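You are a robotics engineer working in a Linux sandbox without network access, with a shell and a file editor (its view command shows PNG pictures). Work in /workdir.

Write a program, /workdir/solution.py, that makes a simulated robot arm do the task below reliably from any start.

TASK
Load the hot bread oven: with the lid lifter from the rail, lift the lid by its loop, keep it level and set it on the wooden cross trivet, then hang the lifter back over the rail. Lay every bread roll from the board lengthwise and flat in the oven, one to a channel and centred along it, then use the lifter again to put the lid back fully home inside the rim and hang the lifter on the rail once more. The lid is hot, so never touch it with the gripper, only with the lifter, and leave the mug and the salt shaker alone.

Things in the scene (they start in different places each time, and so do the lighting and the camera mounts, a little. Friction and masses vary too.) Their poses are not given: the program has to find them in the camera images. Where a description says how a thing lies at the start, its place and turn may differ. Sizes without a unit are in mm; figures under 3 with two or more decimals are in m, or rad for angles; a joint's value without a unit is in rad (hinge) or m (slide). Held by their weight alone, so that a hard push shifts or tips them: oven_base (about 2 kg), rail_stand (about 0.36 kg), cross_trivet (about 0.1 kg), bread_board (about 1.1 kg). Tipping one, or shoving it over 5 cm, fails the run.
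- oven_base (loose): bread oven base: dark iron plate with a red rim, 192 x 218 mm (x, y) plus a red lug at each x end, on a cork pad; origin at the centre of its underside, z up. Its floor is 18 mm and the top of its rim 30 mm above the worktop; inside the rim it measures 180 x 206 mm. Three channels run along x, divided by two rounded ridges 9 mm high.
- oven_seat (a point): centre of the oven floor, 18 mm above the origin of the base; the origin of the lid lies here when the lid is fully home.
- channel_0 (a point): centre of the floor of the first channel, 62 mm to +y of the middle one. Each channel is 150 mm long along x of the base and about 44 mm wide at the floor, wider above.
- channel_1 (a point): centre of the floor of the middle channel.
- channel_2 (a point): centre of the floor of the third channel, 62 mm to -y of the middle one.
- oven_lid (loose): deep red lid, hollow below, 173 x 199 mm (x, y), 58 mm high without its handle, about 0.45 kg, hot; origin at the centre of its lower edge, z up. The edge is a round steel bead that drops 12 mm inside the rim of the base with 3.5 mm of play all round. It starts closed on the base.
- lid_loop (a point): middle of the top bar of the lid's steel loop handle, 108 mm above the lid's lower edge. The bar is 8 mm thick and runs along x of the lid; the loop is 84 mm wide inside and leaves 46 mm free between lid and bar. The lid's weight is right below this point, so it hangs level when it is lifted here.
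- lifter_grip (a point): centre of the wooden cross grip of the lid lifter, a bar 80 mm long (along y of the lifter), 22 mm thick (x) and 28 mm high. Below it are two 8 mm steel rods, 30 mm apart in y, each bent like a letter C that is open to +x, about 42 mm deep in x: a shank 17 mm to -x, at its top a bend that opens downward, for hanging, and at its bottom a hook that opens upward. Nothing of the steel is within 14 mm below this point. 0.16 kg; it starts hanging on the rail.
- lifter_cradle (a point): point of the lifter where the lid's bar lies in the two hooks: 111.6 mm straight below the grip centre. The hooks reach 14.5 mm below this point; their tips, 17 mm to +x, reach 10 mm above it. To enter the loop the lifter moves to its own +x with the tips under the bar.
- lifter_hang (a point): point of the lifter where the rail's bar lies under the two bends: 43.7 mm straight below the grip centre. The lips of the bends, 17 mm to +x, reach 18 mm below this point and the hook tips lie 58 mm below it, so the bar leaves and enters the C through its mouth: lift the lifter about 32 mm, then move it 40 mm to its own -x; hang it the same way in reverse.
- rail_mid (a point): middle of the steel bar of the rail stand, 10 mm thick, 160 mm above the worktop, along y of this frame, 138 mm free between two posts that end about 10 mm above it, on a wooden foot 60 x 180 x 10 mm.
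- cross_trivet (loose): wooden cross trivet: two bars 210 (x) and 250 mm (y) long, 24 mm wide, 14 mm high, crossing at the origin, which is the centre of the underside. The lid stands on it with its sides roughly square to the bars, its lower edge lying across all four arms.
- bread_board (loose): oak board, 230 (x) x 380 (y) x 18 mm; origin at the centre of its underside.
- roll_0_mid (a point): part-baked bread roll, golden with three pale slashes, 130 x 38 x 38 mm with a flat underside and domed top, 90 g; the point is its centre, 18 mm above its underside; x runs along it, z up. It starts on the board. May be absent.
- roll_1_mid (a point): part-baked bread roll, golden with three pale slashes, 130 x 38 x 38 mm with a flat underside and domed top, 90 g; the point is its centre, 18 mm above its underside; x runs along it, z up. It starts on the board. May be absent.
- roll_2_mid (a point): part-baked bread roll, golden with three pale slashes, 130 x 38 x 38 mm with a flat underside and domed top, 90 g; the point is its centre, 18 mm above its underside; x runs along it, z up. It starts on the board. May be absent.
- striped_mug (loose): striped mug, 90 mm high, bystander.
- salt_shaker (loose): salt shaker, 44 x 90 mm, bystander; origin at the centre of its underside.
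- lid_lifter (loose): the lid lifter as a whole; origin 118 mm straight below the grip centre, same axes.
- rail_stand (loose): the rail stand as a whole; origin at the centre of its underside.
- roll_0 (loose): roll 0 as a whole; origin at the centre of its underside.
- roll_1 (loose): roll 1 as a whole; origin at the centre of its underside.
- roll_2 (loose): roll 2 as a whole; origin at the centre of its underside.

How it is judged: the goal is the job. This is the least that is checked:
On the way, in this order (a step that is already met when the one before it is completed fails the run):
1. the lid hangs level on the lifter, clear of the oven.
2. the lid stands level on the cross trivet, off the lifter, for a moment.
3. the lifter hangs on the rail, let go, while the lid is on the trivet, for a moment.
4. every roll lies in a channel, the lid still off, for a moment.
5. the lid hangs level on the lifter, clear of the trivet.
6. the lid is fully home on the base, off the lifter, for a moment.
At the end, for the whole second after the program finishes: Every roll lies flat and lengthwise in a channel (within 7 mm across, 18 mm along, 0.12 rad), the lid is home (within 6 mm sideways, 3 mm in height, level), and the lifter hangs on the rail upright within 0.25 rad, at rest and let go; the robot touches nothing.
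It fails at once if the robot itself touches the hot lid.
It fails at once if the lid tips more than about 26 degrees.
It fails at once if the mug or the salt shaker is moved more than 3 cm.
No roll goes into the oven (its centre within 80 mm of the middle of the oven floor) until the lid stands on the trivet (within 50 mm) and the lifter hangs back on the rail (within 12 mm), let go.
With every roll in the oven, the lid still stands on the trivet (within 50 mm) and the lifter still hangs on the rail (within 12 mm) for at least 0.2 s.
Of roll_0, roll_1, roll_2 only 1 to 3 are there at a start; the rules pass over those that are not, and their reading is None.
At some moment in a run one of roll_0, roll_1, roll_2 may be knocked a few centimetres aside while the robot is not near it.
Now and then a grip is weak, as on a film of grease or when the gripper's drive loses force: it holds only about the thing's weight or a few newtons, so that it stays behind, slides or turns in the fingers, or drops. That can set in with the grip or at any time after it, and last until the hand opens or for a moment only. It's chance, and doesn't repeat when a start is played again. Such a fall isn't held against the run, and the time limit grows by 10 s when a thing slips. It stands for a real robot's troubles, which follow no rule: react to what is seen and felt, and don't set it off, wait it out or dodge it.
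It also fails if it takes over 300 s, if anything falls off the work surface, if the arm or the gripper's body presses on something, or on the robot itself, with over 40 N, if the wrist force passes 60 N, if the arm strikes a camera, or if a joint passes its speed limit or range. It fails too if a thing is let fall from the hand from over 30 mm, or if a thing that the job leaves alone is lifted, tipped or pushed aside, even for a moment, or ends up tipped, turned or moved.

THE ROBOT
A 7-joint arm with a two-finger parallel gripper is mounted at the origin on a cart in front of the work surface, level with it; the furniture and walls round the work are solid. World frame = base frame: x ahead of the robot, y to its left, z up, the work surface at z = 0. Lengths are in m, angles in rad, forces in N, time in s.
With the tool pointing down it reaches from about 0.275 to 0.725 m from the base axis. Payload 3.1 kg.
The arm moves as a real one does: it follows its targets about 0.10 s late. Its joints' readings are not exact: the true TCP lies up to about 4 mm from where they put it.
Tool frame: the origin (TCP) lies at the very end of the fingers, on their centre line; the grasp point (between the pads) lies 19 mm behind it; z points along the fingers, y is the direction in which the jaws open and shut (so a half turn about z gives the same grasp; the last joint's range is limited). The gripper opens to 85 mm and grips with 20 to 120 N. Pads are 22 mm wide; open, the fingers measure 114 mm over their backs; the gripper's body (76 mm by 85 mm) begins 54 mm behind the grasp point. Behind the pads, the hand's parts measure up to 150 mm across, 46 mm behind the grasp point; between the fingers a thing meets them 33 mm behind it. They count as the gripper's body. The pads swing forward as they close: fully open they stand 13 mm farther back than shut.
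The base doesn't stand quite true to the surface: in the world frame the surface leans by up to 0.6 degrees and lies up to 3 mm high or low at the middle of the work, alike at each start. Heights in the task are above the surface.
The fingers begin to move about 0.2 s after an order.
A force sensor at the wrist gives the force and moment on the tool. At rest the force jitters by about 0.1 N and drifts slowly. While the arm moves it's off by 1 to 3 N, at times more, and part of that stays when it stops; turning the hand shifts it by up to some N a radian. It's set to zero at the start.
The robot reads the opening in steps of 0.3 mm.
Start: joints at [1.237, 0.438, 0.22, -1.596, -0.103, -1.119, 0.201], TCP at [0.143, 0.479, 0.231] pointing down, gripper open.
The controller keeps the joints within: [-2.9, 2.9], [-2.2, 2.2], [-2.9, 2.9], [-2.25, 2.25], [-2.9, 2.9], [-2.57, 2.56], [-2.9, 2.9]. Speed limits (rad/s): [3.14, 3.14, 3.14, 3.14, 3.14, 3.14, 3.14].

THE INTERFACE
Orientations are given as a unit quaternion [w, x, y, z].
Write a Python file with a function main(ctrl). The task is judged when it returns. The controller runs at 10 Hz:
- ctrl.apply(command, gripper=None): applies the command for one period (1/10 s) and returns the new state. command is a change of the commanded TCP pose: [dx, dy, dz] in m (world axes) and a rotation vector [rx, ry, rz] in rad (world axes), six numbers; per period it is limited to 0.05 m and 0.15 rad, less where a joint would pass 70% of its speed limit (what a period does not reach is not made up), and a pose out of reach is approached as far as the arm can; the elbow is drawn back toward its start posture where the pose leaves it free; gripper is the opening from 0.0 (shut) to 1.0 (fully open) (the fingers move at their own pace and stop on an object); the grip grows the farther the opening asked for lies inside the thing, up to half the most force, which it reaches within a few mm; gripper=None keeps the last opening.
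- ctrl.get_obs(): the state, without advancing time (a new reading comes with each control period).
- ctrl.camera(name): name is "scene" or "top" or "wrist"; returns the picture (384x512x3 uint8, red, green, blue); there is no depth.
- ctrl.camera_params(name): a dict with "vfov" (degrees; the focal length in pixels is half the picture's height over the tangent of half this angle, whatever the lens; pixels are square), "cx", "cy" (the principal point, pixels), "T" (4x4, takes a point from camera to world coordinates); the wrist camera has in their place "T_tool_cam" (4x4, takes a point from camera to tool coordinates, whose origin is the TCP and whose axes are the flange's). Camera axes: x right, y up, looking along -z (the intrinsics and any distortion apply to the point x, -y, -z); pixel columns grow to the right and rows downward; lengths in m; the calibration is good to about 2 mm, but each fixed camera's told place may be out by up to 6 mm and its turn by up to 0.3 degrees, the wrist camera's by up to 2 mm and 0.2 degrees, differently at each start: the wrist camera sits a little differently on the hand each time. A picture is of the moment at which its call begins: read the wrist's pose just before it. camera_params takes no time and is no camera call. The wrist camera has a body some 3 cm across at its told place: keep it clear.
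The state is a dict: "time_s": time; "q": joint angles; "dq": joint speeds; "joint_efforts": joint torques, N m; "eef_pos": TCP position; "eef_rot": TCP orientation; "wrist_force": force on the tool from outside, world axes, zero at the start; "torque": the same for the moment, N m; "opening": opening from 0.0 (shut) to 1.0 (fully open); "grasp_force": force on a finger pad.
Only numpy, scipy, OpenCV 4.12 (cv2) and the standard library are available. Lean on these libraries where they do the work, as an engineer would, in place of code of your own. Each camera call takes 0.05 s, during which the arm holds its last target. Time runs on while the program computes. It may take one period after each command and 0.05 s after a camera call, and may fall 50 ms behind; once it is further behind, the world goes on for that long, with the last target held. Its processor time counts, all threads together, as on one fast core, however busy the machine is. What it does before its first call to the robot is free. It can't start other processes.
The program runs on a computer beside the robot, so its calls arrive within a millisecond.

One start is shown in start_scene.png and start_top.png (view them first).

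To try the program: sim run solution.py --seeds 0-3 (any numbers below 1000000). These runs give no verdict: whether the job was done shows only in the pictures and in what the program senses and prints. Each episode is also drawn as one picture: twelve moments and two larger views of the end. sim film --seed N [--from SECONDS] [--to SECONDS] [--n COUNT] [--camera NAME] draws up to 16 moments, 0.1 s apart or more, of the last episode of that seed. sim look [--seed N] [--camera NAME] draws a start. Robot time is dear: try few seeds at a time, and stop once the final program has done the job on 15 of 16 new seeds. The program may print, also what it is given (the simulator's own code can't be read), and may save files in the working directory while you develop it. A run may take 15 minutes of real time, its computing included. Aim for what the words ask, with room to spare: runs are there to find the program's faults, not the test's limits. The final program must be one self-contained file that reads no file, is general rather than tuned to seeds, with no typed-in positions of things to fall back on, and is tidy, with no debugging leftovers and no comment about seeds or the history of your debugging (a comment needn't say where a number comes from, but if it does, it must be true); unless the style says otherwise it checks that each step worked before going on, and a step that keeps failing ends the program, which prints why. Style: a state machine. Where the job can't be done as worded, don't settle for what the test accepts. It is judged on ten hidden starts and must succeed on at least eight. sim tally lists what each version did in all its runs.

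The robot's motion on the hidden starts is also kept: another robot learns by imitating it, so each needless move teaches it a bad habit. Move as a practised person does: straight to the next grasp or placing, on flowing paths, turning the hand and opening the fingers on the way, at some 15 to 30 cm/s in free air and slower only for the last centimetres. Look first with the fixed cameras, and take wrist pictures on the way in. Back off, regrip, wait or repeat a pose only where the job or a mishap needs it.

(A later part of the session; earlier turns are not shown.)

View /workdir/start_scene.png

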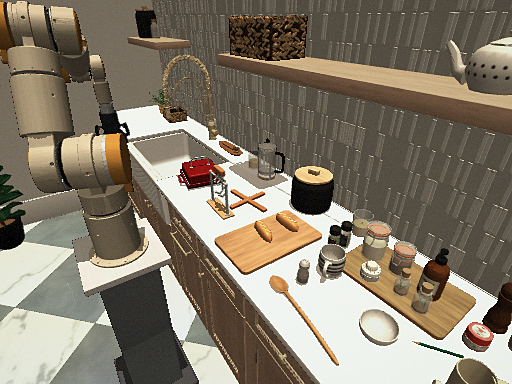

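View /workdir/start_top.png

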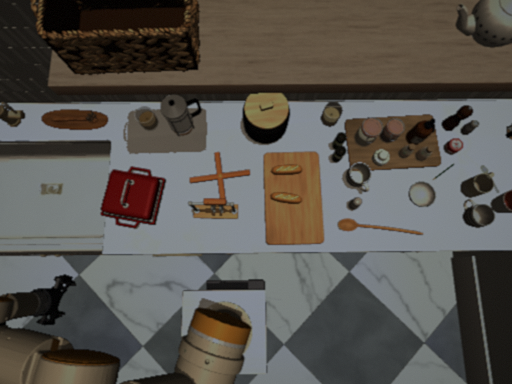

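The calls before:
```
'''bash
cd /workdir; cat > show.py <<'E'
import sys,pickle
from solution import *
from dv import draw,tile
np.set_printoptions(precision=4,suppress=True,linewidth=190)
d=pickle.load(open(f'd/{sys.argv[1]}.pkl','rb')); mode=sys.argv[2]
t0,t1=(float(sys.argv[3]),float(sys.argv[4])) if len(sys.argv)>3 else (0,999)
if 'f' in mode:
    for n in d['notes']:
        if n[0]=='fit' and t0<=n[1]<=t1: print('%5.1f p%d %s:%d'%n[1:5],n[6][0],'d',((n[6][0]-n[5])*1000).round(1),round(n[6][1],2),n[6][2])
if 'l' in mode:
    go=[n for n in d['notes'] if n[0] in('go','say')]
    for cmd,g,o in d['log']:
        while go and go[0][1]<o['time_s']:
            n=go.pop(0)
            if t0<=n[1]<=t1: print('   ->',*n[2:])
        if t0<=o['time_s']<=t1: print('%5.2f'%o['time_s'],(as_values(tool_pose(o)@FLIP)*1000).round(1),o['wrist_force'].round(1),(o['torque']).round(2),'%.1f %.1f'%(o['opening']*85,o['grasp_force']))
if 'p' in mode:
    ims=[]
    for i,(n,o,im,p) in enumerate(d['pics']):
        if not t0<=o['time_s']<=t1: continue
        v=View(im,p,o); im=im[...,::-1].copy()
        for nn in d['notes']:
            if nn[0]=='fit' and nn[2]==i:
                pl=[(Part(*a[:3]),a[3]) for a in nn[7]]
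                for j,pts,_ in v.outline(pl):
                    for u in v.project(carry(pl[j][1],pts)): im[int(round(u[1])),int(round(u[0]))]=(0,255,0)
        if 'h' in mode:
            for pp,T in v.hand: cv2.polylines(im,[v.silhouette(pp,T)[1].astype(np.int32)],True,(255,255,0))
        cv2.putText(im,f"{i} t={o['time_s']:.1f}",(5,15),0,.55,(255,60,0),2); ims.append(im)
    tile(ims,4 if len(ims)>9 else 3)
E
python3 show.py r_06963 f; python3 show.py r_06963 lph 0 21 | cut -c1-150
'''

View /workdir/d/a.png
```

```text
  0.0 p0 survey:422 [ 0.5276  0.34   -0.     -0.1943] d [-0.4 -4.  -0.  15.2] 0.97 60
  0.0 p0 survey:426 [ 0.4994 -0.2882 -0.0002 -1.5567] d [ 3.4 -0.2 -0.2 14.1] 0.93 112
  0.0 p0 survey:426 [ 0.6312 -0.0008 -0.      0.1007] d [ 3.2 -0.8 -0.  -4. ] 0.96 79
  0.0 p0 survey:426 [ 0.4715 -0.0394 -0.      0.0852] d [  3.5   0.6  -0.  -19.5] 0.5 24
  0.0 p0 <genexpr>:429 [ 0.4717 -0.0392 -0.      0.0829 -0.0217 -0.0064] d [ 0.2  0.2 -0.  -2.3  2.3 -6.4] 0.81 51
  0.0 p0 <genexpr>:429 [ 0.4717 -0.039  -0.      0.0814  0.0045 -0.0057] d [ 0.2  0.4 -0.  -3.8  4.5 -5.7] 0.67 42
  0.0 p0 <genexpr>:429 [ 0.4717 -0.0391 -0.      0.0803  0.0182 -0.0027] d [ 0.2  0.3 -0.  -4.9 -5.8 -2.7] 0.54 34
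  0.0 p0 survey:435 [ 0.3773 -0.3112  0.0176  1.7899] d [  -2.7    4.8   -0.4 3151.3] 1.0 30
  0.0 p0 survey:435 [ 0.6207 -0.2782  0.0172  1.5086] d [-3.3  1.8 -0.8 42.6] 0.97 28
  0.0 p0 survey:435 [ 0.4967 -0.2768  0.0174  1.5472] d [  -3.3    3.2   -0.6 3118. ] 0.97 28
  2.9 p1 take_lifter:454 [ 0.4708 -0.0385 -0.0004  0.0952 -0.0217  0.0106] d [-0.9  0.7 -0.4 12.3  0.  17.1] 0.91 111
  3.5 p2 take_lifter:457 [ 0.4693 -0.038  -0.0026  0.0985 -0.0206 -0.0033] d [ -1.5   0.5  -2.2   3.3   1.1 -13.9] 0.89 201
  3.5 p2 take_lifter:459 [ 0.6326  0.0014 -0.0018  0.1134] d [ 1.4  2.2 -1.7 12.7] 0.99 206
  8.1 p4 see_lid:477 [ 0.5227  0.3424  0.0036 -0.1867] d [-4.9  2.4  3.6  7.6] 0.65 81
  8.7 p5 see_lid:477 [ 0.5223  0.3433  0.0005 -0.1881] d [-0.3  0.8 -3.1 -1.4] 0.92 96
 16.8 p14 hang_lifter:523 [ 0.4682 -0.0385 -0.0021  0.1046] d [-2.5  0.2 -0.7  7.5] 0.39 71
 17.3 p15 hang_lifter:525 [ 0.4693 -0.038  -0.0026  0.0985] d [ 1.1  0.5 -0.5 -6. ] 0.38 77
 20.9 p17 pick_roll:552 [ 0.5012 -0.2878 -0.0006 -1.5467] d [ 1.8  0.4 -0.4  9.9] 0.95 91
 20.9 p17 pick_roll:554 [ 0.4983 -0.2763  0.0177  1.5466] d [ 1.6  0.5  0.3 -0.5] 1.0 87
 21.3 p18 pick_roll:556 [ 0.4979 -0.2765  0.0184  1.5478] d [-0.4 -0.2  0.7  1.1] 0.99 117
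 26.4 p21 pick_roll:567 [ 0.5225  0.343   0.0041 -0.1889] d [ 0.1 -0.3  3.6 -0.8] 0.95 70
 26.8 p22 pick_roll:569 [ 0.5223  0.3426  0.003  -0.1879] d [-0.2 -0.3 -1.1  1. ] 0.86 63
 31.8 p24 pick_roll:552 [ 0.5008 -0.2877 -0.0008 -1.5463] d [-0.4  0.1 -0.2  0.5] 0.95 90
 31.8 p24 pick_roll:554 [ 0.6213 -0.2771  0.0174  1.5193] d [ 0.6  1.1  0.1 10.7] 1.0 77
 32.3 p25 pick_roll:556 [ 0.621  -0.278   0.0179  1.5175] d [-0.3 -0.9  0.6 -1.8] 0.97 113
 37.1 p28 pick_roll:567 [ 0.5225  0.3428  0.0051 -0.1886] d [ 0.2  0.2  2.2 -0.8] 0.68 62
 37.6 p29 pick_roll:569 [ 0.5224  0.3429  0.0041 -0.1895] d [-0.2  0.1 -1.1 -0.9] 0.96 64
 42.6 p31 pick_roll:552 [ 0.5018 -0.2877 -0.0004 -1.5467] d [ 1.  -0.   0.3 -0.5] 0.94 92
 42.6 p31 pick_roll:554 [ 0.3798 -0.312   0.0182  1.7813] d [ 2.5 -0.8  0.6 -8.6] 0.99 83
 43.0 p32 pick_roll:556 [ 0.3796 -0.3123  0.0189  1.7845] d [-0.3 -0.3  0.7  3.2] 0.98 114
 47.9 p35 pick_roll:567 [ 0.5226  0.3425  0.0059 -0.1893] d [ 0.2 -0.5  1.9  0.2] 0.73 61
 48.3 p36 pick_roll:569 [ 0.5223  0.3428  0.0052 -0.1903] d [-0.3  0.3 -0.7 -1. ] 0.86 64
 52.1 p38 take_lifter:454 [ 0.4685 -0.0391 -0.0052  0.0932 -0.0227  0.0008] d [-0.8 -1.  -2.5 -5.4 -2.1  4.1] 0.77 127
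 52.7 p39 take_lifter:457 [ 0.4695 -0.038  -0.0023  0.0965 -0.0204  0.0098] d [1.  1.1 2.8 3.4 2.3 9. ] 0.91 206
 56.8 p41 see_lid:475 [ 0.6386 -0.0001  0.0225  0.1086] d [ 5.9 -1.5 10.2 -4.9] 0.64 116
 57.0 p42 see_lid:475 [ 0.6378 -0.0004  0.0271  0.1098] d [-0.7 -0.3  4.6  1.2] 0.86 152
 65.4 p51 hang_lifter:523 [ 0.468  -0.0392 -0.0023  0.0803] d [ -2.3  -0.9   0.  -13.7] 0.16 20
 66.1 p52 hang_lifter:525 [ 0.4695 -0.038  -0.0023  0.0965] d [ 1.5  1.2 -0.1 16.3] 0.47 73
   -> take_lifter 453 [ 0.4734 -0.0589  0.2848  1.6537 -0.1     0.    ]
 0.72 [ 141.8  478.6  227.6 1282.5    7.1    1.8] [-0.  -0.1 -0.2] [-0.01 -0.01 -0.01] 85.1 0.0
 0.82 [ 142.9  477.3  229.1 1291.3    3.5    1. ] [-1.3  0.8  0.1] [ 0.07  0.04 -0.  ] 85.1 0.0
 0.92 [ 148.2  469.1  231.  1294.2   -0.7    0. ] [-0.4  0.3 -0.8] [ 0.02  0.03 -0.01] 72.9 0.0
 1.02 [ 155.7  457.4  233.  1298.7   -4.1   -0.7] [ 0.3  0.4 -0.3] [ 0.02  0.02 -0.  ] 60.4 0.0
 1.12 [ 164.4  443.8  234.8 1307.9   -7.7   -0.8] [-0.9  1.2 -0.1] [0.01 0.03 0.  ] 59.9 0.0
 1.22 [ 174.9  426.9  236.6 1319.9  -11.1   -0.7] [ 0.3  0.9 -0.8] [0.02 0.03 0.01] 59.9 0.0
 1.32 [ 187.6  406.6  238.9 1334.4  -15.1   -0.8] [-1.4  0.6 -0.6] [0.03 0.03 0.  ] 59.9 0.0
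 1.42 [ 202.1  383.3  241.6 1349.   -19.5   -1.2] [-0.5  0.1 -0.9] [-0.02  0.01 -0.01] 59.9 0.0
 1.52 [ 216.7  359.7  244.3 1364.5  -24.1   -1.4] [ 0.2  0.8 -0.2] [-0.05  0.03  0.  ] 59.9 0.0
 1.62 [ 231.1  336.4  246.9 1380.6  -28.8   -1.5] [-0.5  0.7  0.6] [-0.04 -0.01  0.01] 59.9 0.0
 1.72 [ 245.5  313.1  249.4 1396.8  -33.3   -1.6] [ 0.3  1.3 -0.2] [-0.03  0.01  0.  ] 59.9 0.0
 1.82 [ 259.9  289.8  251.9 1413.   -37.9   -1.8] [-0.4  0.3 -0.7] [-0.05  0.01 -0.  ] 59.9 0.0
 1.92 [ 274.8  267.1  254.5 1429.1  -44.3   -3.1] [ 0.5 -0.1  0.4] [-0.05  0.02  0.01] 59.9 0.0
 2.02 [ 290.3  244.9  257.  1445.4  -51.8   -6. ] [0.2 0.3 0.4] [-0.02 -0.    0.  ] 59.9 0.0
 2.12 [ 303.   219.7  258.1 1461.3  -52.    -3.4] [-0.8 -0.2  0.8] [-0.08  0.02 -0.  ] 59.9 0.0
 2.22 [ 316.3  195.6  260.2 1477.2  -55.    -2.3] [-1.2 -0.6 -0.2] [-0.07  0.02  0.01] 59.9 0.0
 2.32 [ 331.5  172.9  264.8 1493.5  -62.9   -7.1] [-0.6  1.1  1.5] [-0.08  0.02 -0.  ] 59.9 0.0
 2.42 [ 345.9  149.7  267.7 1509.7  -67.2   -8.3] [-0.1  0.2 -0.1] [-0.07  0.03  0.01] 59.9 0.0
 2.52 [ 360.2  126.4  270.  1525.7  -70.5   -8.1] [-0.9 -0.2 -0.3] [-0.07  0.01  0.01] 59.9 0.0
 2.62 [ 374.5  103.1  272.4 1541.7  -73.8   -8.1] [-0.4 -0.1 -0.3] [-0.07  0.02 -0.01] 59.9 0.0
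 2.72 [ 388.9   79.6  274.8 1557.4  -77.2   -8. ] [ 0.1  1.8 -1. ] [-0.04  0.02  0.01] 59.9 0.0
 2.82 [ 403.    54.5  277.4 1569.6  -79.5   -7.9] [-0.  -0.1 -0.1] [-0.12  0.03  0.01] 59.9 0.0
 2.92 [ 417.2   31.   279.8 1585.3  -82.8   -7.5] [ 0.6  0.2 -0.3] [-0.08  0.02  0.01] 59.9 0.0
   -> take_lifter 455 [ 0.4727 -0.0582  0.2294  1.666  -0.1     0.    ]
 3.07 [ 432.8    5.5  281.9 1601.3  -86.8   -7.4] [-1.4  2.5  0.3] [0.06 0.09 0.02] 59.9 0.0
 3.17 [ 442.9  -10.9  282.  1615.3  -90.3   -6.5] [-0.9 -0.7 -0.7] [-0.15  0.01 -0.  ] 59.9 0.0
 3.27 [ 453.7  -26.5  280.4 1624.8  -95.4   -7.9] [ 0.5 -0.7  0.9] [-0.13 -0.03  0.  ] 59.9 0.0
 3.37 [ 461.6  -39.1  276.4 1633.7  -99.    -7.2] [-0.1 -1.1  0.3] [-0.13 -0.02 -0.  ] 59.9 0.0
 3.47 [ 466.1  -48.9  270.8 1642.1 -100.6   -3.1] [-0.2 -0.2  0.2] [-0.13 -0.02 -0.02] 59.9 0.0
   -> take_lifter 460 [ 0.4725 -0.0573  0.1834  1.6679 -0.1    -0.    ]
 3.67 [ 471.2  -54.5  262.1 1655.5 -101.2   -0.1] [-1.3  0.7  1.1] [-0.02  0.06  0.01] 59.9 0.0
 3.77 [ 476.7  -57.   255.5 1660.6  -98.9   -8.3] [ 0.9 -0.9  1.3] [-0.15 -0.08 -0.01] 59.9 0.0
 3.88 [ 474.9  -56.9  242.8 1662.4 -100.5   -1.9] [0.2 0.4 0. ] [-0.09 -0.01 -0.  ] 59.9 0.0
 3.98 [ 473.1  -56.8  231.2 1663.8 -100.9    2.1] [-0.4 -0.1 -0.1] [-0.1   0.01  0.01] 59.9 0.0
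 4.08 [ 473.2  -57.   221.3 1665.1 -100.5    1.7] [ 0.  -0.3  0.6] [-0.1  -0.01  0.  ] 59.9 0.0
 4.17 [ 473.   -56.9  211.7 1665.9 -100.5    2. ] [-0.3 -0.4  0. ] [-0.1  -0.01  0.  ] 59.9 0.0
 4.28 [ 472.7  -56.9  203.6 1666.5 -100.6    2.4] [-0.1 -0.1  0.3] [-0.1  -0.01  0.  ] 59.9 0.0
 4.38 [ 472.7  -57.   197.2 1667.5 -100.4    1.9] [-0.5  0.4 -0. ] [-0.09 -0.   -0.01] 59.9 0.0
 4.47 [ 472.7  -57.   192.1 1668.8 -100.3    1.3] [ 0.   0.5 -0.3] [-0.1  -0.01  0.  ] 59.9 0.0
 4.58 [ 472.7  -57.   188.3 1668.5 -100.2    1.1] [-0.3  0.1 -0.3] [-0.11  0.    0.01] 59.9 0.0
 4.67 [ 472.6  -57.1  185.7 1667.9 -100.2    0.9] [-0.4 -0.1 -0.2] [-0.1   0.   -0.01] 59.9 0.0
 4.78 [ 472.6  -57.1  184.3 1667.5 -100.1    0.8] [-0.4 -0.3  0.2] [-0.09 -0.01  0.01] 59.9 0.0
 4.88 [ 472.4  -57.2  183.3 1667.2 -100.4    1.8] [-0.3 -0.2 -0.1] [-0.1  0.   0. ] 46.9 0.0
 4.97 [ 472.1  -57.2  182.5 1667.  -100.7    2.9] [-0.3 -0.1 -0.3] [-0.1  -0.01  0.01] 31.9 0.0
 5.08 [ 471.5  -57.3  181.9 1666.5 -101.     4.9] [-2.1  0.5  5.8] [0.18 0.48 0.01] 21.1 58.9
 5.17 [ 471.7  -57.3  182.2 1666.9 -100.8    3.6] [-1.6 -0.3  0.4] [-0.05  0.25  0.01] 21.1 58.5
   -> take_lifter 465 [ 0.4725 -0.0573  0.2174  1.6679 -0.1    -0.    ]
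 5.33 [ 472.7  -57.2  183.7 1667.6 -100.    -0.7] [-0.3  0.1 -2. ] [-0.12 -0.   -0.  ] 21.1 58.6
 5.42 [ 474.1  -57.4  185.6 1667.9  -99.    -5. ] [-0.4 -0.1 -1.7] [-0.13 -0.01 -0.01] 21.1 58.6
 5.53 [ 473.6  -57.3  188.  1668.1  -99.    -4.8] [-0.1 -0.3 -1.3] [-0.14 -0.03  0.  ] 21.1 58.6
 5.62 [ 470.9  -57.2  191.  1667.8 -100.     1.3] [-0.8  0.3 -2. ] [-0.14  0.03 -0.  ] 21.1 58.6
   -> take_lifter 466 [ 0.5223 -0.0525  0.2174  1.6679 -0.1    -0.    ]
 5.72 [ 471.3  -57.3  196.  1667.6 -100.     1.6] [-0.2 -0.4 -1.2] [-0.13  0.04  0.  ] 21.1 58.6
 5.83 [ 474.2  -57.3  201.7 1667.8  -99.5   -0.8] [-0.3 -0.4 -1.5] [-0.13  0.01 -0.01] 21.1 58.6
 5.92 [ 477.6  -56.9  206.6 1667.9  -99.6   -1.2] [-0.1 -0.  -1. ] [-0.14  0.    0.  ] 21.1 58.6
 6.03 [ 482.3  -56.5  211.5 1668.1  -99.5   -2. ] [-0.6  0.3 -1.4] [-0.14  0.03 -0.  ] 21.1 58.6
 6.12 [ 489.   -56.1  217.4 1668.6  -98.    -6.9] [-0.8  0.1 -0.9] [-0.14  0.04  0.02] 21.1 58.6
   -> hook_lid 484 [ 0.5223 -0.0525  0.305   1.6679 -0.1    -0.    ]
 6.22 [ 495.9  -55.3  219.8 1668.7  -98.4   -6. ] [-0.8 -0.6 -1.8] [-0.15  0.   -0.  ] 21.1 58.6
 6.33 [ 501.9  -54.4  222.2 1668.3  -99.8   -1.2] [-0.9 -0.4 -1.3] [-0.11  0.01  0.02] 21.1 58.6
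 6.42 [ 508.4  -53.7  227.8 1668.1 -100.5    0.8] [-0.7 -0.  -2.8] [-0.13 -0.04 -0.01] 21.1 58.6
 6.53 [ 513.9  -53.2  237.  1668.  -100.6    1.5] [-0.6 -0.7 -1.7] [-0.14 -0.05  0.  ] 21.1 58.6
   -> hook_lid 485 [ 0.5213  0.2984  0.305  -0.1943 -0.1     0.    ]
 6.62 [ 517.5  -52.5  246.4 1661.7 -102.     6.3] [-0.4 -0.5 -2. ] [-0.18 -0.05  0.  ] 21.1 58.6
 6.72 [ 520.2  -49.6  258.  1640.6 -102.7    7.6] [ 0.8  0.5 -1.2] [-0.06 -0.07 -0.01] 21.1 58.6
 6.83 [ 521.2  -46.9  270.8 1599.3 -100.1    7.5] [ 0.7 -1.5 -1.5] [-0.26 -0.03 -0.01] 21.1 58.6
 6.92 [ 522.   -38.4  283.4 1548.7  -96.5    5.7] [-1.  -0.6 -0.4] [-0.21 -0.01  0.  ] 21.1 58.6
 7.03 [ 522.9  -24.1  292.9 1484.3  -96.2    3.8] [ 0.3 -0.7 -1. ] [-0.15 -0.03  0.  ] 21.1 58.6
 7.12 [ 522.9   -7.8  299.3 1399.7  -95.9    4.1] [-0.4 -0.4 -0.6] [-0.18  0.   -0.  ] 21.1 58.6
 7.22 [ 523.5   10.9  304.1 1297.7  -94.9    2.7] [ 0.3 -0.6 -0.6] [-0.19 -0.01  0.01] 21.1 58.6
 7.33 [ 523.5   33.3  304.2 1185.4  -95.1    2.5] [ 1.   0.3 -1.5] [-0.12  0.05  0.  ] 21.1 58.6
 7.42 [ 522.8   56.8  303.7 1069.5  -96.5    5. ] [-0.7  0.5 -1.3] [-0.12  0.05  0.  ] 21.1 58.6
 7.53 [522.6  79.8 303.6 953.2 -97.    6. ] [ 0.5  0.5 -1.9] [-0.09  0.05 -0.  ] 21.1 58.6
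 7.62 [522.5 101.5 304.8 837.2 -97.3   3.7] [ 0.1 -0.  -2.4] [-0.09  0.03 -0.01] 21.1 58.6
 7.72 [520.7 123.  305.6 721.5 -96.1   2.8] [-0.9  0.2 -1.8] [-0.1   0.12 -0.01] 21.1 58.6
 7.83 [520.2 144.7 305.3 605.3 -94.7   2.4] [ 0.6  0.4 -2.1] [-0.1   0.09 -0.01] 21.1 58.6
 7.92 [520.8 166.8 305.4 489.1 -95.9   1.6] [-0.1  0.9 -0.4] [-0.1   0.12 -0.01] 21.1 58.6
 8.03 [ 522.6  189.7  305.4  373.  -100.9    1.7] [ 0.9 -0.1 -2.4] [-0.03  0.04 -0.  ] 21.1 58.6
 8.12 [522.3 211.6 305.3 256.9 -99.7   1.8] [-0.3 -0.4 -1. ] [-0.05  0.1  -0.  ] 21.1 58.6
   -> hook_lid 487 [ 0.5167  0.3008  0.2323 -0.1867 -0.1     0.    ]
 8.28 [521.9 236.8 304.3 135.2 -99.3   3.2] [ 0.5 -1.4 -1.7] [-0.12  0.16 -0.  ] 21.1 58.6
 8.38 [522.6 250.8 302.7  45.5 -99.9   1.1] [ 0.2 -1.3 -1.4] [ 0.02  0.1  -0.01] 21.1 58.7
 8.47 [ 522.4  267.   298.1  -32.8 -100.     2.1] [ 0.1 -0.7 -0.5] [ 0.    0.08 -0.02] 21.1 58.7
 8.57 [521.6 279.1 291.3 -96.2 -98.6   0.4] [ 1.1 -0.2 -1.9] [0.07 0.07 0.01] 21.1 58.7
 8.68 [ 519.6  286.7  282.5 -143.9  -94.8   -4.5] [ 0.3 -1.6 -2.2] [-0.05  0.16 -0.02] 21.1 58.7
   -> hook_lid 489 [ 0.5163  0.3016  0.1942 -0.1881 -0.1     0.    ]
 8.82 [ 521.1  295.5  272.8 -178.6  -99.7    0.5] [ 0.7 -0.8 -1.2] [-0.02  0.08 -0.01] 21.1 58.7
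 8.93 [ 520.6  299.5  262.4 -186.8 -102.4    2.9] [ 0.4 -0.2 -0.4] [ 0.07  0.05 -0.01] 21.1 58.7
 9.03 [ 517.9  300.2  247.9 -186.6  -98.7   -0.1] [ 0.4 -1.2 -1.1] [-0.03  0.14 -0.01] 21.1 58.7
 9.12 [ 517.3  300.4  235.6 -186.5  -98.8   -0.6] [ 0.7 -0.7 -0.9] [ 0.    0.11 -0.  ] 21.1 58.7
   -> hook_lid 490 [ 0.5242  0.3429  0.1942 -0.1881 -0.1     0.    ]
 9.22 [ 517.2  300.5  224.3 -187.   -99.3   -0.9] [ 0.3 -1.2 -2.2] [-0.03  0.12 -0.01] 21.1 58.7
 9.32 [ 517.1  301.1  214.8 -187.3 -100.2   -2. ] [ 0.8 -0.7 -1.8] [ 0.02  0.12 -0.01] 21.1 58.7
 9.43 [ 517.4  303.2  207.6 -187.2 -101.    -2.3] [ 0.7 -1.1 -1. ] [-0.04  0.09 -0.02] 21.1 58.7
 9.53 [ 517.5  307.8  202.2 -185.6 -100.7   -1.2] [ 0.8 -0.6 -1.7] [-0.    0.11 -0.  ] 21.1 58.7
 9.62 [ 516.8  311.5  197.4 -184.5  -98.8   -3.1] [ 1.7 -0.7 -1. ] [ 0.    0.08 -0.02] 21.1 58.7
 9.72 [ 517.   316.3  193.7 -184.3  -97.4   -3.9] [ 0.  -1.3 -2.6] [-0.05  0.16 -0.01] 21.1 58.7
   -> hook_lid 491 [ 0.5242  0.3429  0.2392 -0.1881 -0.1     0.    ]
 9.82 [ 520.6  324.4  194.  -184.6 -102.2    2.8] [ 1.6 -0.2 -1.8] [0.06 0.03 0.  ] 21.1 58.7
 9.93 [ 521.6  330.   195.7 -185.  -101.6    2.1] [ 0.8 -0.5 -1.9] [ 0.    0.09 -0.  ] 21.1 58.7
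10.03 [ 522.4  334.4  198.2 -185.6 -101.3    1.5] [ 0.5 -0.  -2.6] [ 0.    0.12 -0.02] 21.1 58.7
10.12 [ 522.9  337.9  201.6 -185.6 -100.8    0.6] [ 1.  -0.4 -2.2] [-0.01  0.08 -0.  ] 21.1 58.7
10.22 [ 522.8  341.2  205.4 -184.5 -100.    -0.4] [ 0.2 -0.4 -1.3] [-0.    0.08 -0.01] 21.1 58.7
10.32 [ 521.8  343.7  208.5 -182.3  -97.1   -3.3] [ 0.9 -0.7 -1.4] [-0.    0.08 -0.01] 21.1 58.7
   -> hook_lid 493 [ 0.5242  0.3429  0.2907 -0.1881 -0.1     0.    ]
10.47 [ 522.1  344.5  215.7 -183.   -96.9   -3.1] [ 1.1 -0.5 -1.9] [ 0.04  0.08 -0.  ] 21.1 58.7
10.57 [ 522.2  342.4  223.7 -186.   -96.1   -4.5] [ 0.2 -1.9 -5.6] [-0.11  0.31 -0.01] 21.1 60.2
10.68 [ 523.9  342.5  234.9 -188.3  -99.5   -0.8] [ 1.1 -1.  -4.7] [ 0.01  0.11 -0.02] 21.1 60.2
10.78 [ 524.6  342.2  245.8 -190.2 -101.     0.6] [ 0.1 -1.4 -5.2] [ 0.01  0.22 -0.01] 21.1 60.2
   -> set_lid 503 [ 0.5885  0.1637  0.2893  0.0971 -0.1     0.    ]
10.93 [ 525.4  342.6  257.7 -188.1 -102.7    3.3] [ 1.5 -0.1 -6. ] [ 0.14 -0.03  0.01] 21.1 60.1
11.03 [ 524.8  338.7  264.  -181.3  -98.3   -1. ] [-0.4 -0.8 -5.7] [0.1  0.49 0.01] 21.1 60.1
11.12 [ 528.1  333.2  273.3 -171.7 -101.2    1.3] [ 0.6 -0.2 -5.2] [ 0.14  0.07 -0.  ] 21.1 60.1
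11.22 [ 532.   323.6  281.1 -158.2 -103.1    0.8] [ 0.  -0.1 -5.3] [ 0.07  0.34 -0.01] 21.1 60.1
11.32 [ 538.5  312.2  288.2 -140.1 -108.5    2.4] [-0.6 -0.3 -5. ] [0.11 0.26 0.01] 21.1 60.1
11.43 [ 544.5  297.1  292.7 -117.4 -110.6    1.2] [ 1.4 -1.1 -6.1] [ 0.08  0.04 -0.  ] 21.1 60.2
11.53 [ 548.4  278.5  293.5  -89.3 -105.1   -3.7] [-0.8 -0.7 -6.2] [ 0.05  0.47 -0.  ] 21.1 60.2
11.62 [ 555.7  258.6  293.4  -59.1 -105.4   -4. ] [ 0.5 -1.1 -4.8] [0.03 0.11 0.01] 21.1 60.2
11.72 [ 562.7  238.   293.2  -28.4 -104.5   -4.9] [ 0.5 -1.4 -4.5] [-0.02  0.27 -0.01] 21.1 60.2
   -> set_lid 505 [ 0.6345  0.0017  0.2907  0.1134 -0.1     0.    ]
11.88 [ 570.9  214.4  293.1    3.2 -104.6   -6.4] [ 0.2 -0.9 -5.6] [-0.04  0.13 -0.03] 21.1 60.1
11.97 [ 575.9  200.2  292.7   32.6 -103.1   -3.6] [ 0.5 -0.6 -6. ] [0.06 0.35 0.03] 21.1 60.2
12.07 [ 583.   178.3  292.7   52.1 -103.5   -5.6] [ 1.2 -0.2 -5.6] [-0.02  0.14 -0.02] 21.1 60.2
12.18 [ 589.2  158.   292.5   70.2 -102.6   -5.7] [ 1.1 -0.5 -5.8] [0.04 0.19 0.02] 21.1 60.2
12.28 [ 594.3  137.7  292.    85.  -100.7   -6.4] [ 0.5  0.4 -5.7] [0.02 0.22 0.  ] 21.1 60.2
12.38 [ 600.   117.7  292.7   95.5 -102.3   -6.3] [-0.1 -0.2 -7. ] [-0.04  0.35  0.  ] 21.1 60.2
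12.47 [ 607.8   98.   295.7  101.2 -110.6   -5.5] [ 0.6  0.2 -4. ] [-0.02  0.04  0.  ] 21.1 60.2
12.57 [ 613.3   77.8  295.8  104.  -109.9   -5.9] [ 0.5  0.3 -5.4] [-0.05  0.29 -0.01] 21.1 60.2
   -> set_lid 507 [ 0.6345  0.0017  0.2429  0.1134 -0.1     0.    ]
12.72 [ 619.3   54.9  294.6  103.3 -108.1   -5.6] [ 0.4 -1.3 -4.6] [-0.19  0.19 -0.05] 21.1 60.2
12.82 [ 622.7   45.5  290.8  111.2 -104.4    0. ] [ 0.7  0.1 -5.5] [0.01 0.16 0.02] 21.1 60.2
12.93 [ 626.3   29.9  286.1  108.3 -100.6    1.2] [ 1.2 -1.5 -5.5] [-0.13  0.13 -0.03] 21.1 60.2
13.03 [627.4  18.4 280.6 108.  -93.9   2.8] [ 0.3 -2.  -5.3] [-0.12  0.27 -0.  ] 21.1 60.2
13.12 [631.2  10.8 275.3 109.  -97.2   3.9] [-0.  -0.9 -5.3] [-0.11  0.32 -0.01] 21.1 60.2
   -> set_lid 509 [ 0.6345  0.0017  0.2129  0.1134 -0.1     0.    ]
13.28 [ 634.7    4.9  269.   110.6 -101.5    2.6] [-0.1 -1.1 -5.5] [-0.17  0.37 -0.04] 21.1 60.2
13.38 [ 635.3    4.8  262.2  114.3 -102.2    3.2] [ 1.1 -0.6 -5.7] [-0.14  0.05  0.  ] 21.1 60.2
13.47 [ 634.7    5.4  253.5  116.9 -100.     3.7] [-0.   0.1 -5.4] [-0.01  0.26  0.  ] 21.1 60.2
13.57 [634.    3.6 246.1 116.2 -98.3   2.1] [ 0.6 -1.1 -6.1] [-0.08  0.21 -0.01] 21.1 60.2
13.68 [634.3   2.8 240.5 115.2 -99.3   0.9] [ 0.8 -0.  -5.3] [ 0.02  0.2  -0.  ] 21.1 60.1
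13.78 [634.3   2.3 235.5 114.  -99.5   0.5] [ 0.5 -0.6 -5.1] [-0.01  0.18 -0.  ] 21.1 60.1
13.88 [634.3   2.  231.2 113.4 -99.5   0.1] [ 0.2 -0.2 -5.5] [-0.03  0.21 -0.  ] 21.1 60.1
13.97 [634.4   1.9 227.6 113.1 -99.9  -0.2] [-0.1 -0.6 -4.5] [-0.08  0.21 -0.01] 21.1 60.1
   -> set_lid 511 [ 0.6345  0.0017  0.1879  0.1134 -0.1     0.    ]
14.12 [634.2   1.9 223.4 112.9 -99.3  -0.2] [ 0.  -0.5 -5.3] [-0.08  0.32 -0.01] 21.1 60.1
14.22 [ 635.     1.6  220.5  112.5 -101.5   -0.2] [ 1.2 -0.  -5.2] [-0.01  0.06 -0.  ] 21.1 60.1
14.32 [634.4   1.2 216.  112.  -99.8  -0.2] [ 0.5 -0.4 -5.5] [-0.02  0.29 -0.01] 21.1 60.1
14.43 [634.5   1.2 211.6 112.2 -99.9  -0.2] [ 0.3 -0.8 -1.9] [-0.09  0.11 -0.01] 21.1 60.6
14.53 [ 635.     0.7  207.8  111.8 -101.4   -0.7] [ 0.8 -0.5 -0.8] [-0.05  0.1  -0.01] 21.1 60.6
   -> set_lid 513 [ 0.6396 -0.0431  0.1879  0.1134 -0.1     0.    ]
14.68 [634.2   0.7 202.1 112.  -99.1  -0.2] [ 0.4 -0.5 -1.6] [-0.03  0.12 -0.01] 21.1 60.6
14.78 [ 635.     0.7  199.1  112.7 -101.     0.1] [ 1.  -0.3 -0.9] [-0.01  0.09  0.01] 21.1 60.6
14.88 [634.7  -1.1 195.1 112.6 -99.5   0.4] [ 0.6 -0.6 -1.9] [-0.03  0.1   0.  ] 21.1 60.6
14.97 [635.   -4.9 192.2 112.9 -99.1   0.2] [ 0.4 -0.  -1.6] [-0.01  0.11 -0.01] 21.1 60.6
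15.07 [635.5  -9.9 190.2 112.6 -99.2  -0.3] [ 0.5 -0.1 -1.2] [-0.01  0.08 -0.  ] 21.1 60.6
15.18 [635.5 -16.2 188.6 112.1 -98.3  -1.2] [ 0.7  0.1 -1.2] [-0.03  0.08 -0.01] 21.1 60.6
   -> hang_lifter 521 [ 0.6396 -0.0431  0.26    0.1134 -0.1     0.    ]
15.32 [634.9 -24.6 187.1 110.8 -95.9  -2. ] [-0.6 -0.7 -2.4] [-0.06  0.23 -0.02] 21.1 60.6
15.43 [637.1 -27.3 190.  114.  -98.    0.3] [ 1.2 -0.1 -1.5] [-0.01  0.09 -0.01] 21.1 60.7
15.53 [637.  -32.7 195.1 113.1 -93.2   1.4] [ 0.3 -0.8 -3.2] [-0.06  0.12  0.01] 21.1 60.7
   -> hang_lifter 522 [ 0.5223 -0.0525  0.26    1.6679 -0.1    -0.    ]
15.62 [638.3 -37.  207.  118.2 -96.3   0.3] [ 2.  -0.4 -1.6] [-0.06  0.06 -0.02] 21.1 60.7
15.72 [ 638.4  -40.3  220.   138.9 -100.7   -1.7] [ 1.6 -0.6 -1.1] [-0.06  0.06 -0.01] 21.1 60.7
15.82 [ 636.1  -43.2  231.2  175.9 -101.5   -4.4] [ 1.1 -0.4 -1.5] [-0.06  0.08 -0.01] 21.1 60.7
15.93 [ 632.4  -44.6  241.6  228.3 -101.7   -4.5] [ 1.1 -0.3 -2.9] [-0.04  0.11  0.  ] 21.1 60.7
16.02 [ 629.7  -45.3  253.5  297.5 -107.7   -6. ] [ 1.7 -1.2 -0.6] [-0.06  0.02 -0.01] 21.1 60.7
16.12 [ 623.6  -45.8  260.7  384.6 -108.5   -7.3] [ 1.4 -0.3 -1.4] [-0.06  0.08 -0.  ] 21.1 60.7
16.23 [ 615.3  -46.4  263.6  488.9 -106.7   -7.7] [ 1.6 -0.4 -1.4] [-0.05  0.03 -0.02] 21.1 60.7
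16.32 [ 604.5  -47.5  263.4  605.1 -100.9   -5.9] [ 1.  -0.4 -1.4] [-0.08  0.1   0.01] 21.1 60.7
16.43 [594.3 -48.6 263.2 723.8 -97.5  -4.2] [-0.6 -1.2 -1.3] [-0.1   0.12  0.01] 21.1 60.8
16.52 [585.6 -49.4 263.3 843.  -97.5  -4.4] [ 0.2  0.6 -1. ] [-0.1   0.07  0.01] 21.1 60.8
16.62 [576.9 -50.1 263.3 962.4 -97.5  -4.8] [ 0.4  0.1 -2. ] [-0.1   0.07 -0.  ] 21.1 60.8
16.73 [ 568.7  -50.7  263.3 1081.7  -98.1   -6.4] [ 0.3  0.9 -1.6] [-0.12  0.06  0.01] 21.1 60.8
16.82 [ 560.9  -51.3  263.4 1201.1  -98.8   -9.1] [ 0.8  0.6 -0.7] [-0.13  0.04 -0.01] 21.1 60.8
   -> hang_lifter 524 [ 0.5199 -0.0519  0.2157  1.6754 -0.1     0.    ]
16.98 [ 551.5  -52.3  263.4 1328.1  -97.5   -9.8] [ 0.6  0.1 -1.1] [-0.1  -0.06 -0.  ] 21.1 60.7
17.07 [ 544.5  -52.7  261.6 1417.8  -96.5   -8.5] [ 0.6 -0.5 -0.7] [-0.13 -0.01 -0.01] 21.1 60.8
17.18 [ 535.9  -53.3  258.1 1499.9  -94.7   -2.5] [-0.9  0.2 -0.8] [-0.12  0.11 -0.  ] 21.1 60.8
17.27 [ 530.9  -53.5  253.2 1567.3  -94.6   -2.5] [ 0.  -0.4 -1.1] [-0.18  0.    0.  ] 21.1 60.8
   -> hang_lifter 526 [ 0.4712 -0.0567  0.2151  1.6693 -0.1     0.    ]
17.43 [ 526.7  -51.8  246.7 1626.5  -96.5   -3.5] [-0.   0.5 -1.3] [-0.08 -0.04  0.  ] 21.1 60.7
17.52 [ 523.5  -53.7  241.2 1651.4  -96.3   -5.2] [-0.   1.1 -2.1] [-0.11 -0.02  0.  ] 21.1 60.8
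17.62 [ 518.3  -55.3  234.3 1662.1  -96.7   -4.1] [-0.1  0.2 -2. ] [-0.19  0.01 -0.  ] 21.1 60.8
17.73 [ 513.5  -54.2  227.6 1667.   -97.8   -3.1] [-0.8  0.1 -1.6] [-0.13 -0.03  0.  ] 21.1 60.7
17.82 [ 507.9  -52.8  221.1 1670.2 -100.    -0.2] [ 0.5  0.  -1.4] [-0.12 -0.02  0.01] 21.1 60.7
17.93 [ 500.9  -52.1  214.7 1671.1 -103.3    5.7] [ 0.2  0.7 -1.5] [-0.12 -0.05 -0.01] 21.1 60.7
   -> hang_lifter 527 [ 0.4712 -0.0567  0.1821  1.6693 -0.1     0.    ]
18.02 [ 493.1  -52.6  211.5 1670.3 -104.7    8.9] [-0.5 -0.  -2. ] [-0.15 -0.01 -0.  ] 21.1 60.7
18.12 [ 487.3  -53.4  212.  1670.1 -102.7    4.9] [-0.4  0.1 -1.5] [-0.14 -0.02 -0.  ] 21.1 60.7
18.23 [ 482.4  -54.2  211.5 1670.  -101.2    1.6] [-0.6 -0.7 -1.2] [-0.14 -0.   -0.01] 21.1 60.7
18.32 [ 478.   -54.8  208.9 1669.6 -100.9    0.9] [-0.1 -0.1 -0.8] [-0.15  0.01  0.01] 21.1 60.7
18.43 [ 474.6  -55.3  205.1 1669.2 -100.7    0.5] [-0.8  0.3 -1.2] [-0.12  0.02 -0.  ] 21.1 60.7
18.52 [ 473.1  -55.9  202.3 1669.4  -98.9   -3. ] [-0.5 -0.1 -1.2] [-0.13  0.02 -0.01] 21.1 60.7
18.62 [ 472.6  -56.2  198.5 1669.7  -98.1   -4.8] [-0.7  0.7 -1.7] [-0.12 -0.   -0.  ] 21.1 60.7
18.73 [ 471.8  -56.1  192.4 1669.4  -99.6   -1.7] [-0.4  0.2 -1.6] [-0.14  0.    0.01] 21.1 60.7
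18.82 [ 471.2  -56.   187.4 1669.1 -101.     1.2] [-0.3  0.6 -1.7] [-0.14 -0.01 -0.  ] 21.1 60.7
18.93 [ 471.   -56.1  184.2 1669.  -101.3    2.1] [-0.  -0.1 -1.5] [-0.14 -0.02 -0.01] 21.1 60.7
19.02 [ 471.   -56.3  182.5 1669.  -101.1    1.9] [-0.2 -0.2 -1.7] [-0.14 -0.03 -0.01] 21.1 60.7
19.12 [ 471.   -56.3  182.1 1669.2 -100.6    1.1] [0.3 0.3 5. ] [ 0.12 -0.09 -0.02] 21.1 61.5
19.23 [ 469.8  -56.4  181.4 1669.2 -100.6    3. ] [-0.1  0.1  0.4] [-0.1  -0.02  0.01] 34.4 0.0
   -> hang_lifter 531 [ 0.4712 -0.0567  0.27    1.6693 -0.1     0.    ]
19.32 [ 469.1  -56.4  181.2 1669.2 -100.9    4.1] [-0.9  0.3 -0.5] [-0.09  0.03 -0.01] 49.2 0.0
19.43 [ 471.   -56.3  183.1 1669.1 -101.4    0.8] [ 0.3  0.2 -0.1] [-0.09 -0.05  0.  ] 59.9 0.0
19.52 [ 470.4  -56.2  187.2 1668.4 -103.     5.3] [-0.3 -0.4 -0.9] [-0.11  0.01  0.01] 59.9 0.0
19.62 [ 471.   -56.5  196.6 1668.7 -101.8    3.1] [-0.2  0.6 -0.5] [-0.11 -0.    0.  ] 59.9 0.0
19.73 [ 471.6  -56.7  208.6 1669.1 -100.4    0.3] [-0.8  0.1 -0.1] [-0.11 -0.    0.  ] 59.9 0.0
   -> pick_roll 549 [ 0.4967 -0.208   0.27    1.5472  0.      0.    ]
19.88 [ 472.8  -56.8  223.4 1671.   -98.3   -3.4] [-0.6 -0.1 -1.2] [-0.08 -0.02  0.01] 59.9 0.0
19.98 [ 472.3  -58.7  233.6 1672.2  -96.9    1. ] [-0.3  0.3 -0.1] [-0.01 -0.01 -0.01] 59.9 0.0
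20.07 [ 474.8  -66.5  246.1 1664.5  -93.    -1.9] [ 0.1  0.6 -0.2] [-0.07 -0.01 -0.  ] 65.0 0.0
20.18 [ 477.3  -78.9  256.1 1652.9  -86.5   -3.1] [-0.1  0.1  0.4] [-0.04 -0.01 -0.  ] 65.0 0.0
20.27 [ 481.1  -97.1  266.3 1639.   -71.6   -8.6] [ 0.1 -0.3  1. ] [-0.03  0.01 -0.01] 65.0 0.0
   -> pick_roll 550 [ 0.4967 -0.2768  0.129   1.5472  0.      0.    ]
20.38 [ 485.4 -118.9  271.4 1621.7  -56.7  -11.1] [0.4 0.2 0.8] [-0.05 -0.01  0.  ] 65.0 0.0
20.48 [ 489.3 -143.1  269.7 1603.9  -41.5  -10.6] [-0.1  0.5  1.4] [-0.   -0.06 -0.  ] 65.0 0.0
20.57 [ 489.5 -169.5  260.5 1583.5  -28.4    0.4] [-0.4 -0.4  0.4] [-0.05  0.06 -0.01] 65.0 0.0
20.68 [ 491.9 -192.8  248.2 1566.9  -18.2    2.4] [ 0.4 -0.3 -0.5] [-0.06  0.   -0.  ] 65.0 0.0
20.77 [ 494.1 -212.1  234.3 1556.5  -10.3    2.5] [-0.8 -0.9  0.6] [-0.03 -0.01 -0.  ] 65.0 0.0
20.88 [ 495.7 -228.7  217.3 1549.8   -4.9    2. ] [ 0.  -0.5  0.2] [-0.02  0.04 -0.  ] 65.0 0.0
   -> pick_roll 555 [ 0.4983 -0.2763  0.0787  1.5466  0.      0.    ]
```

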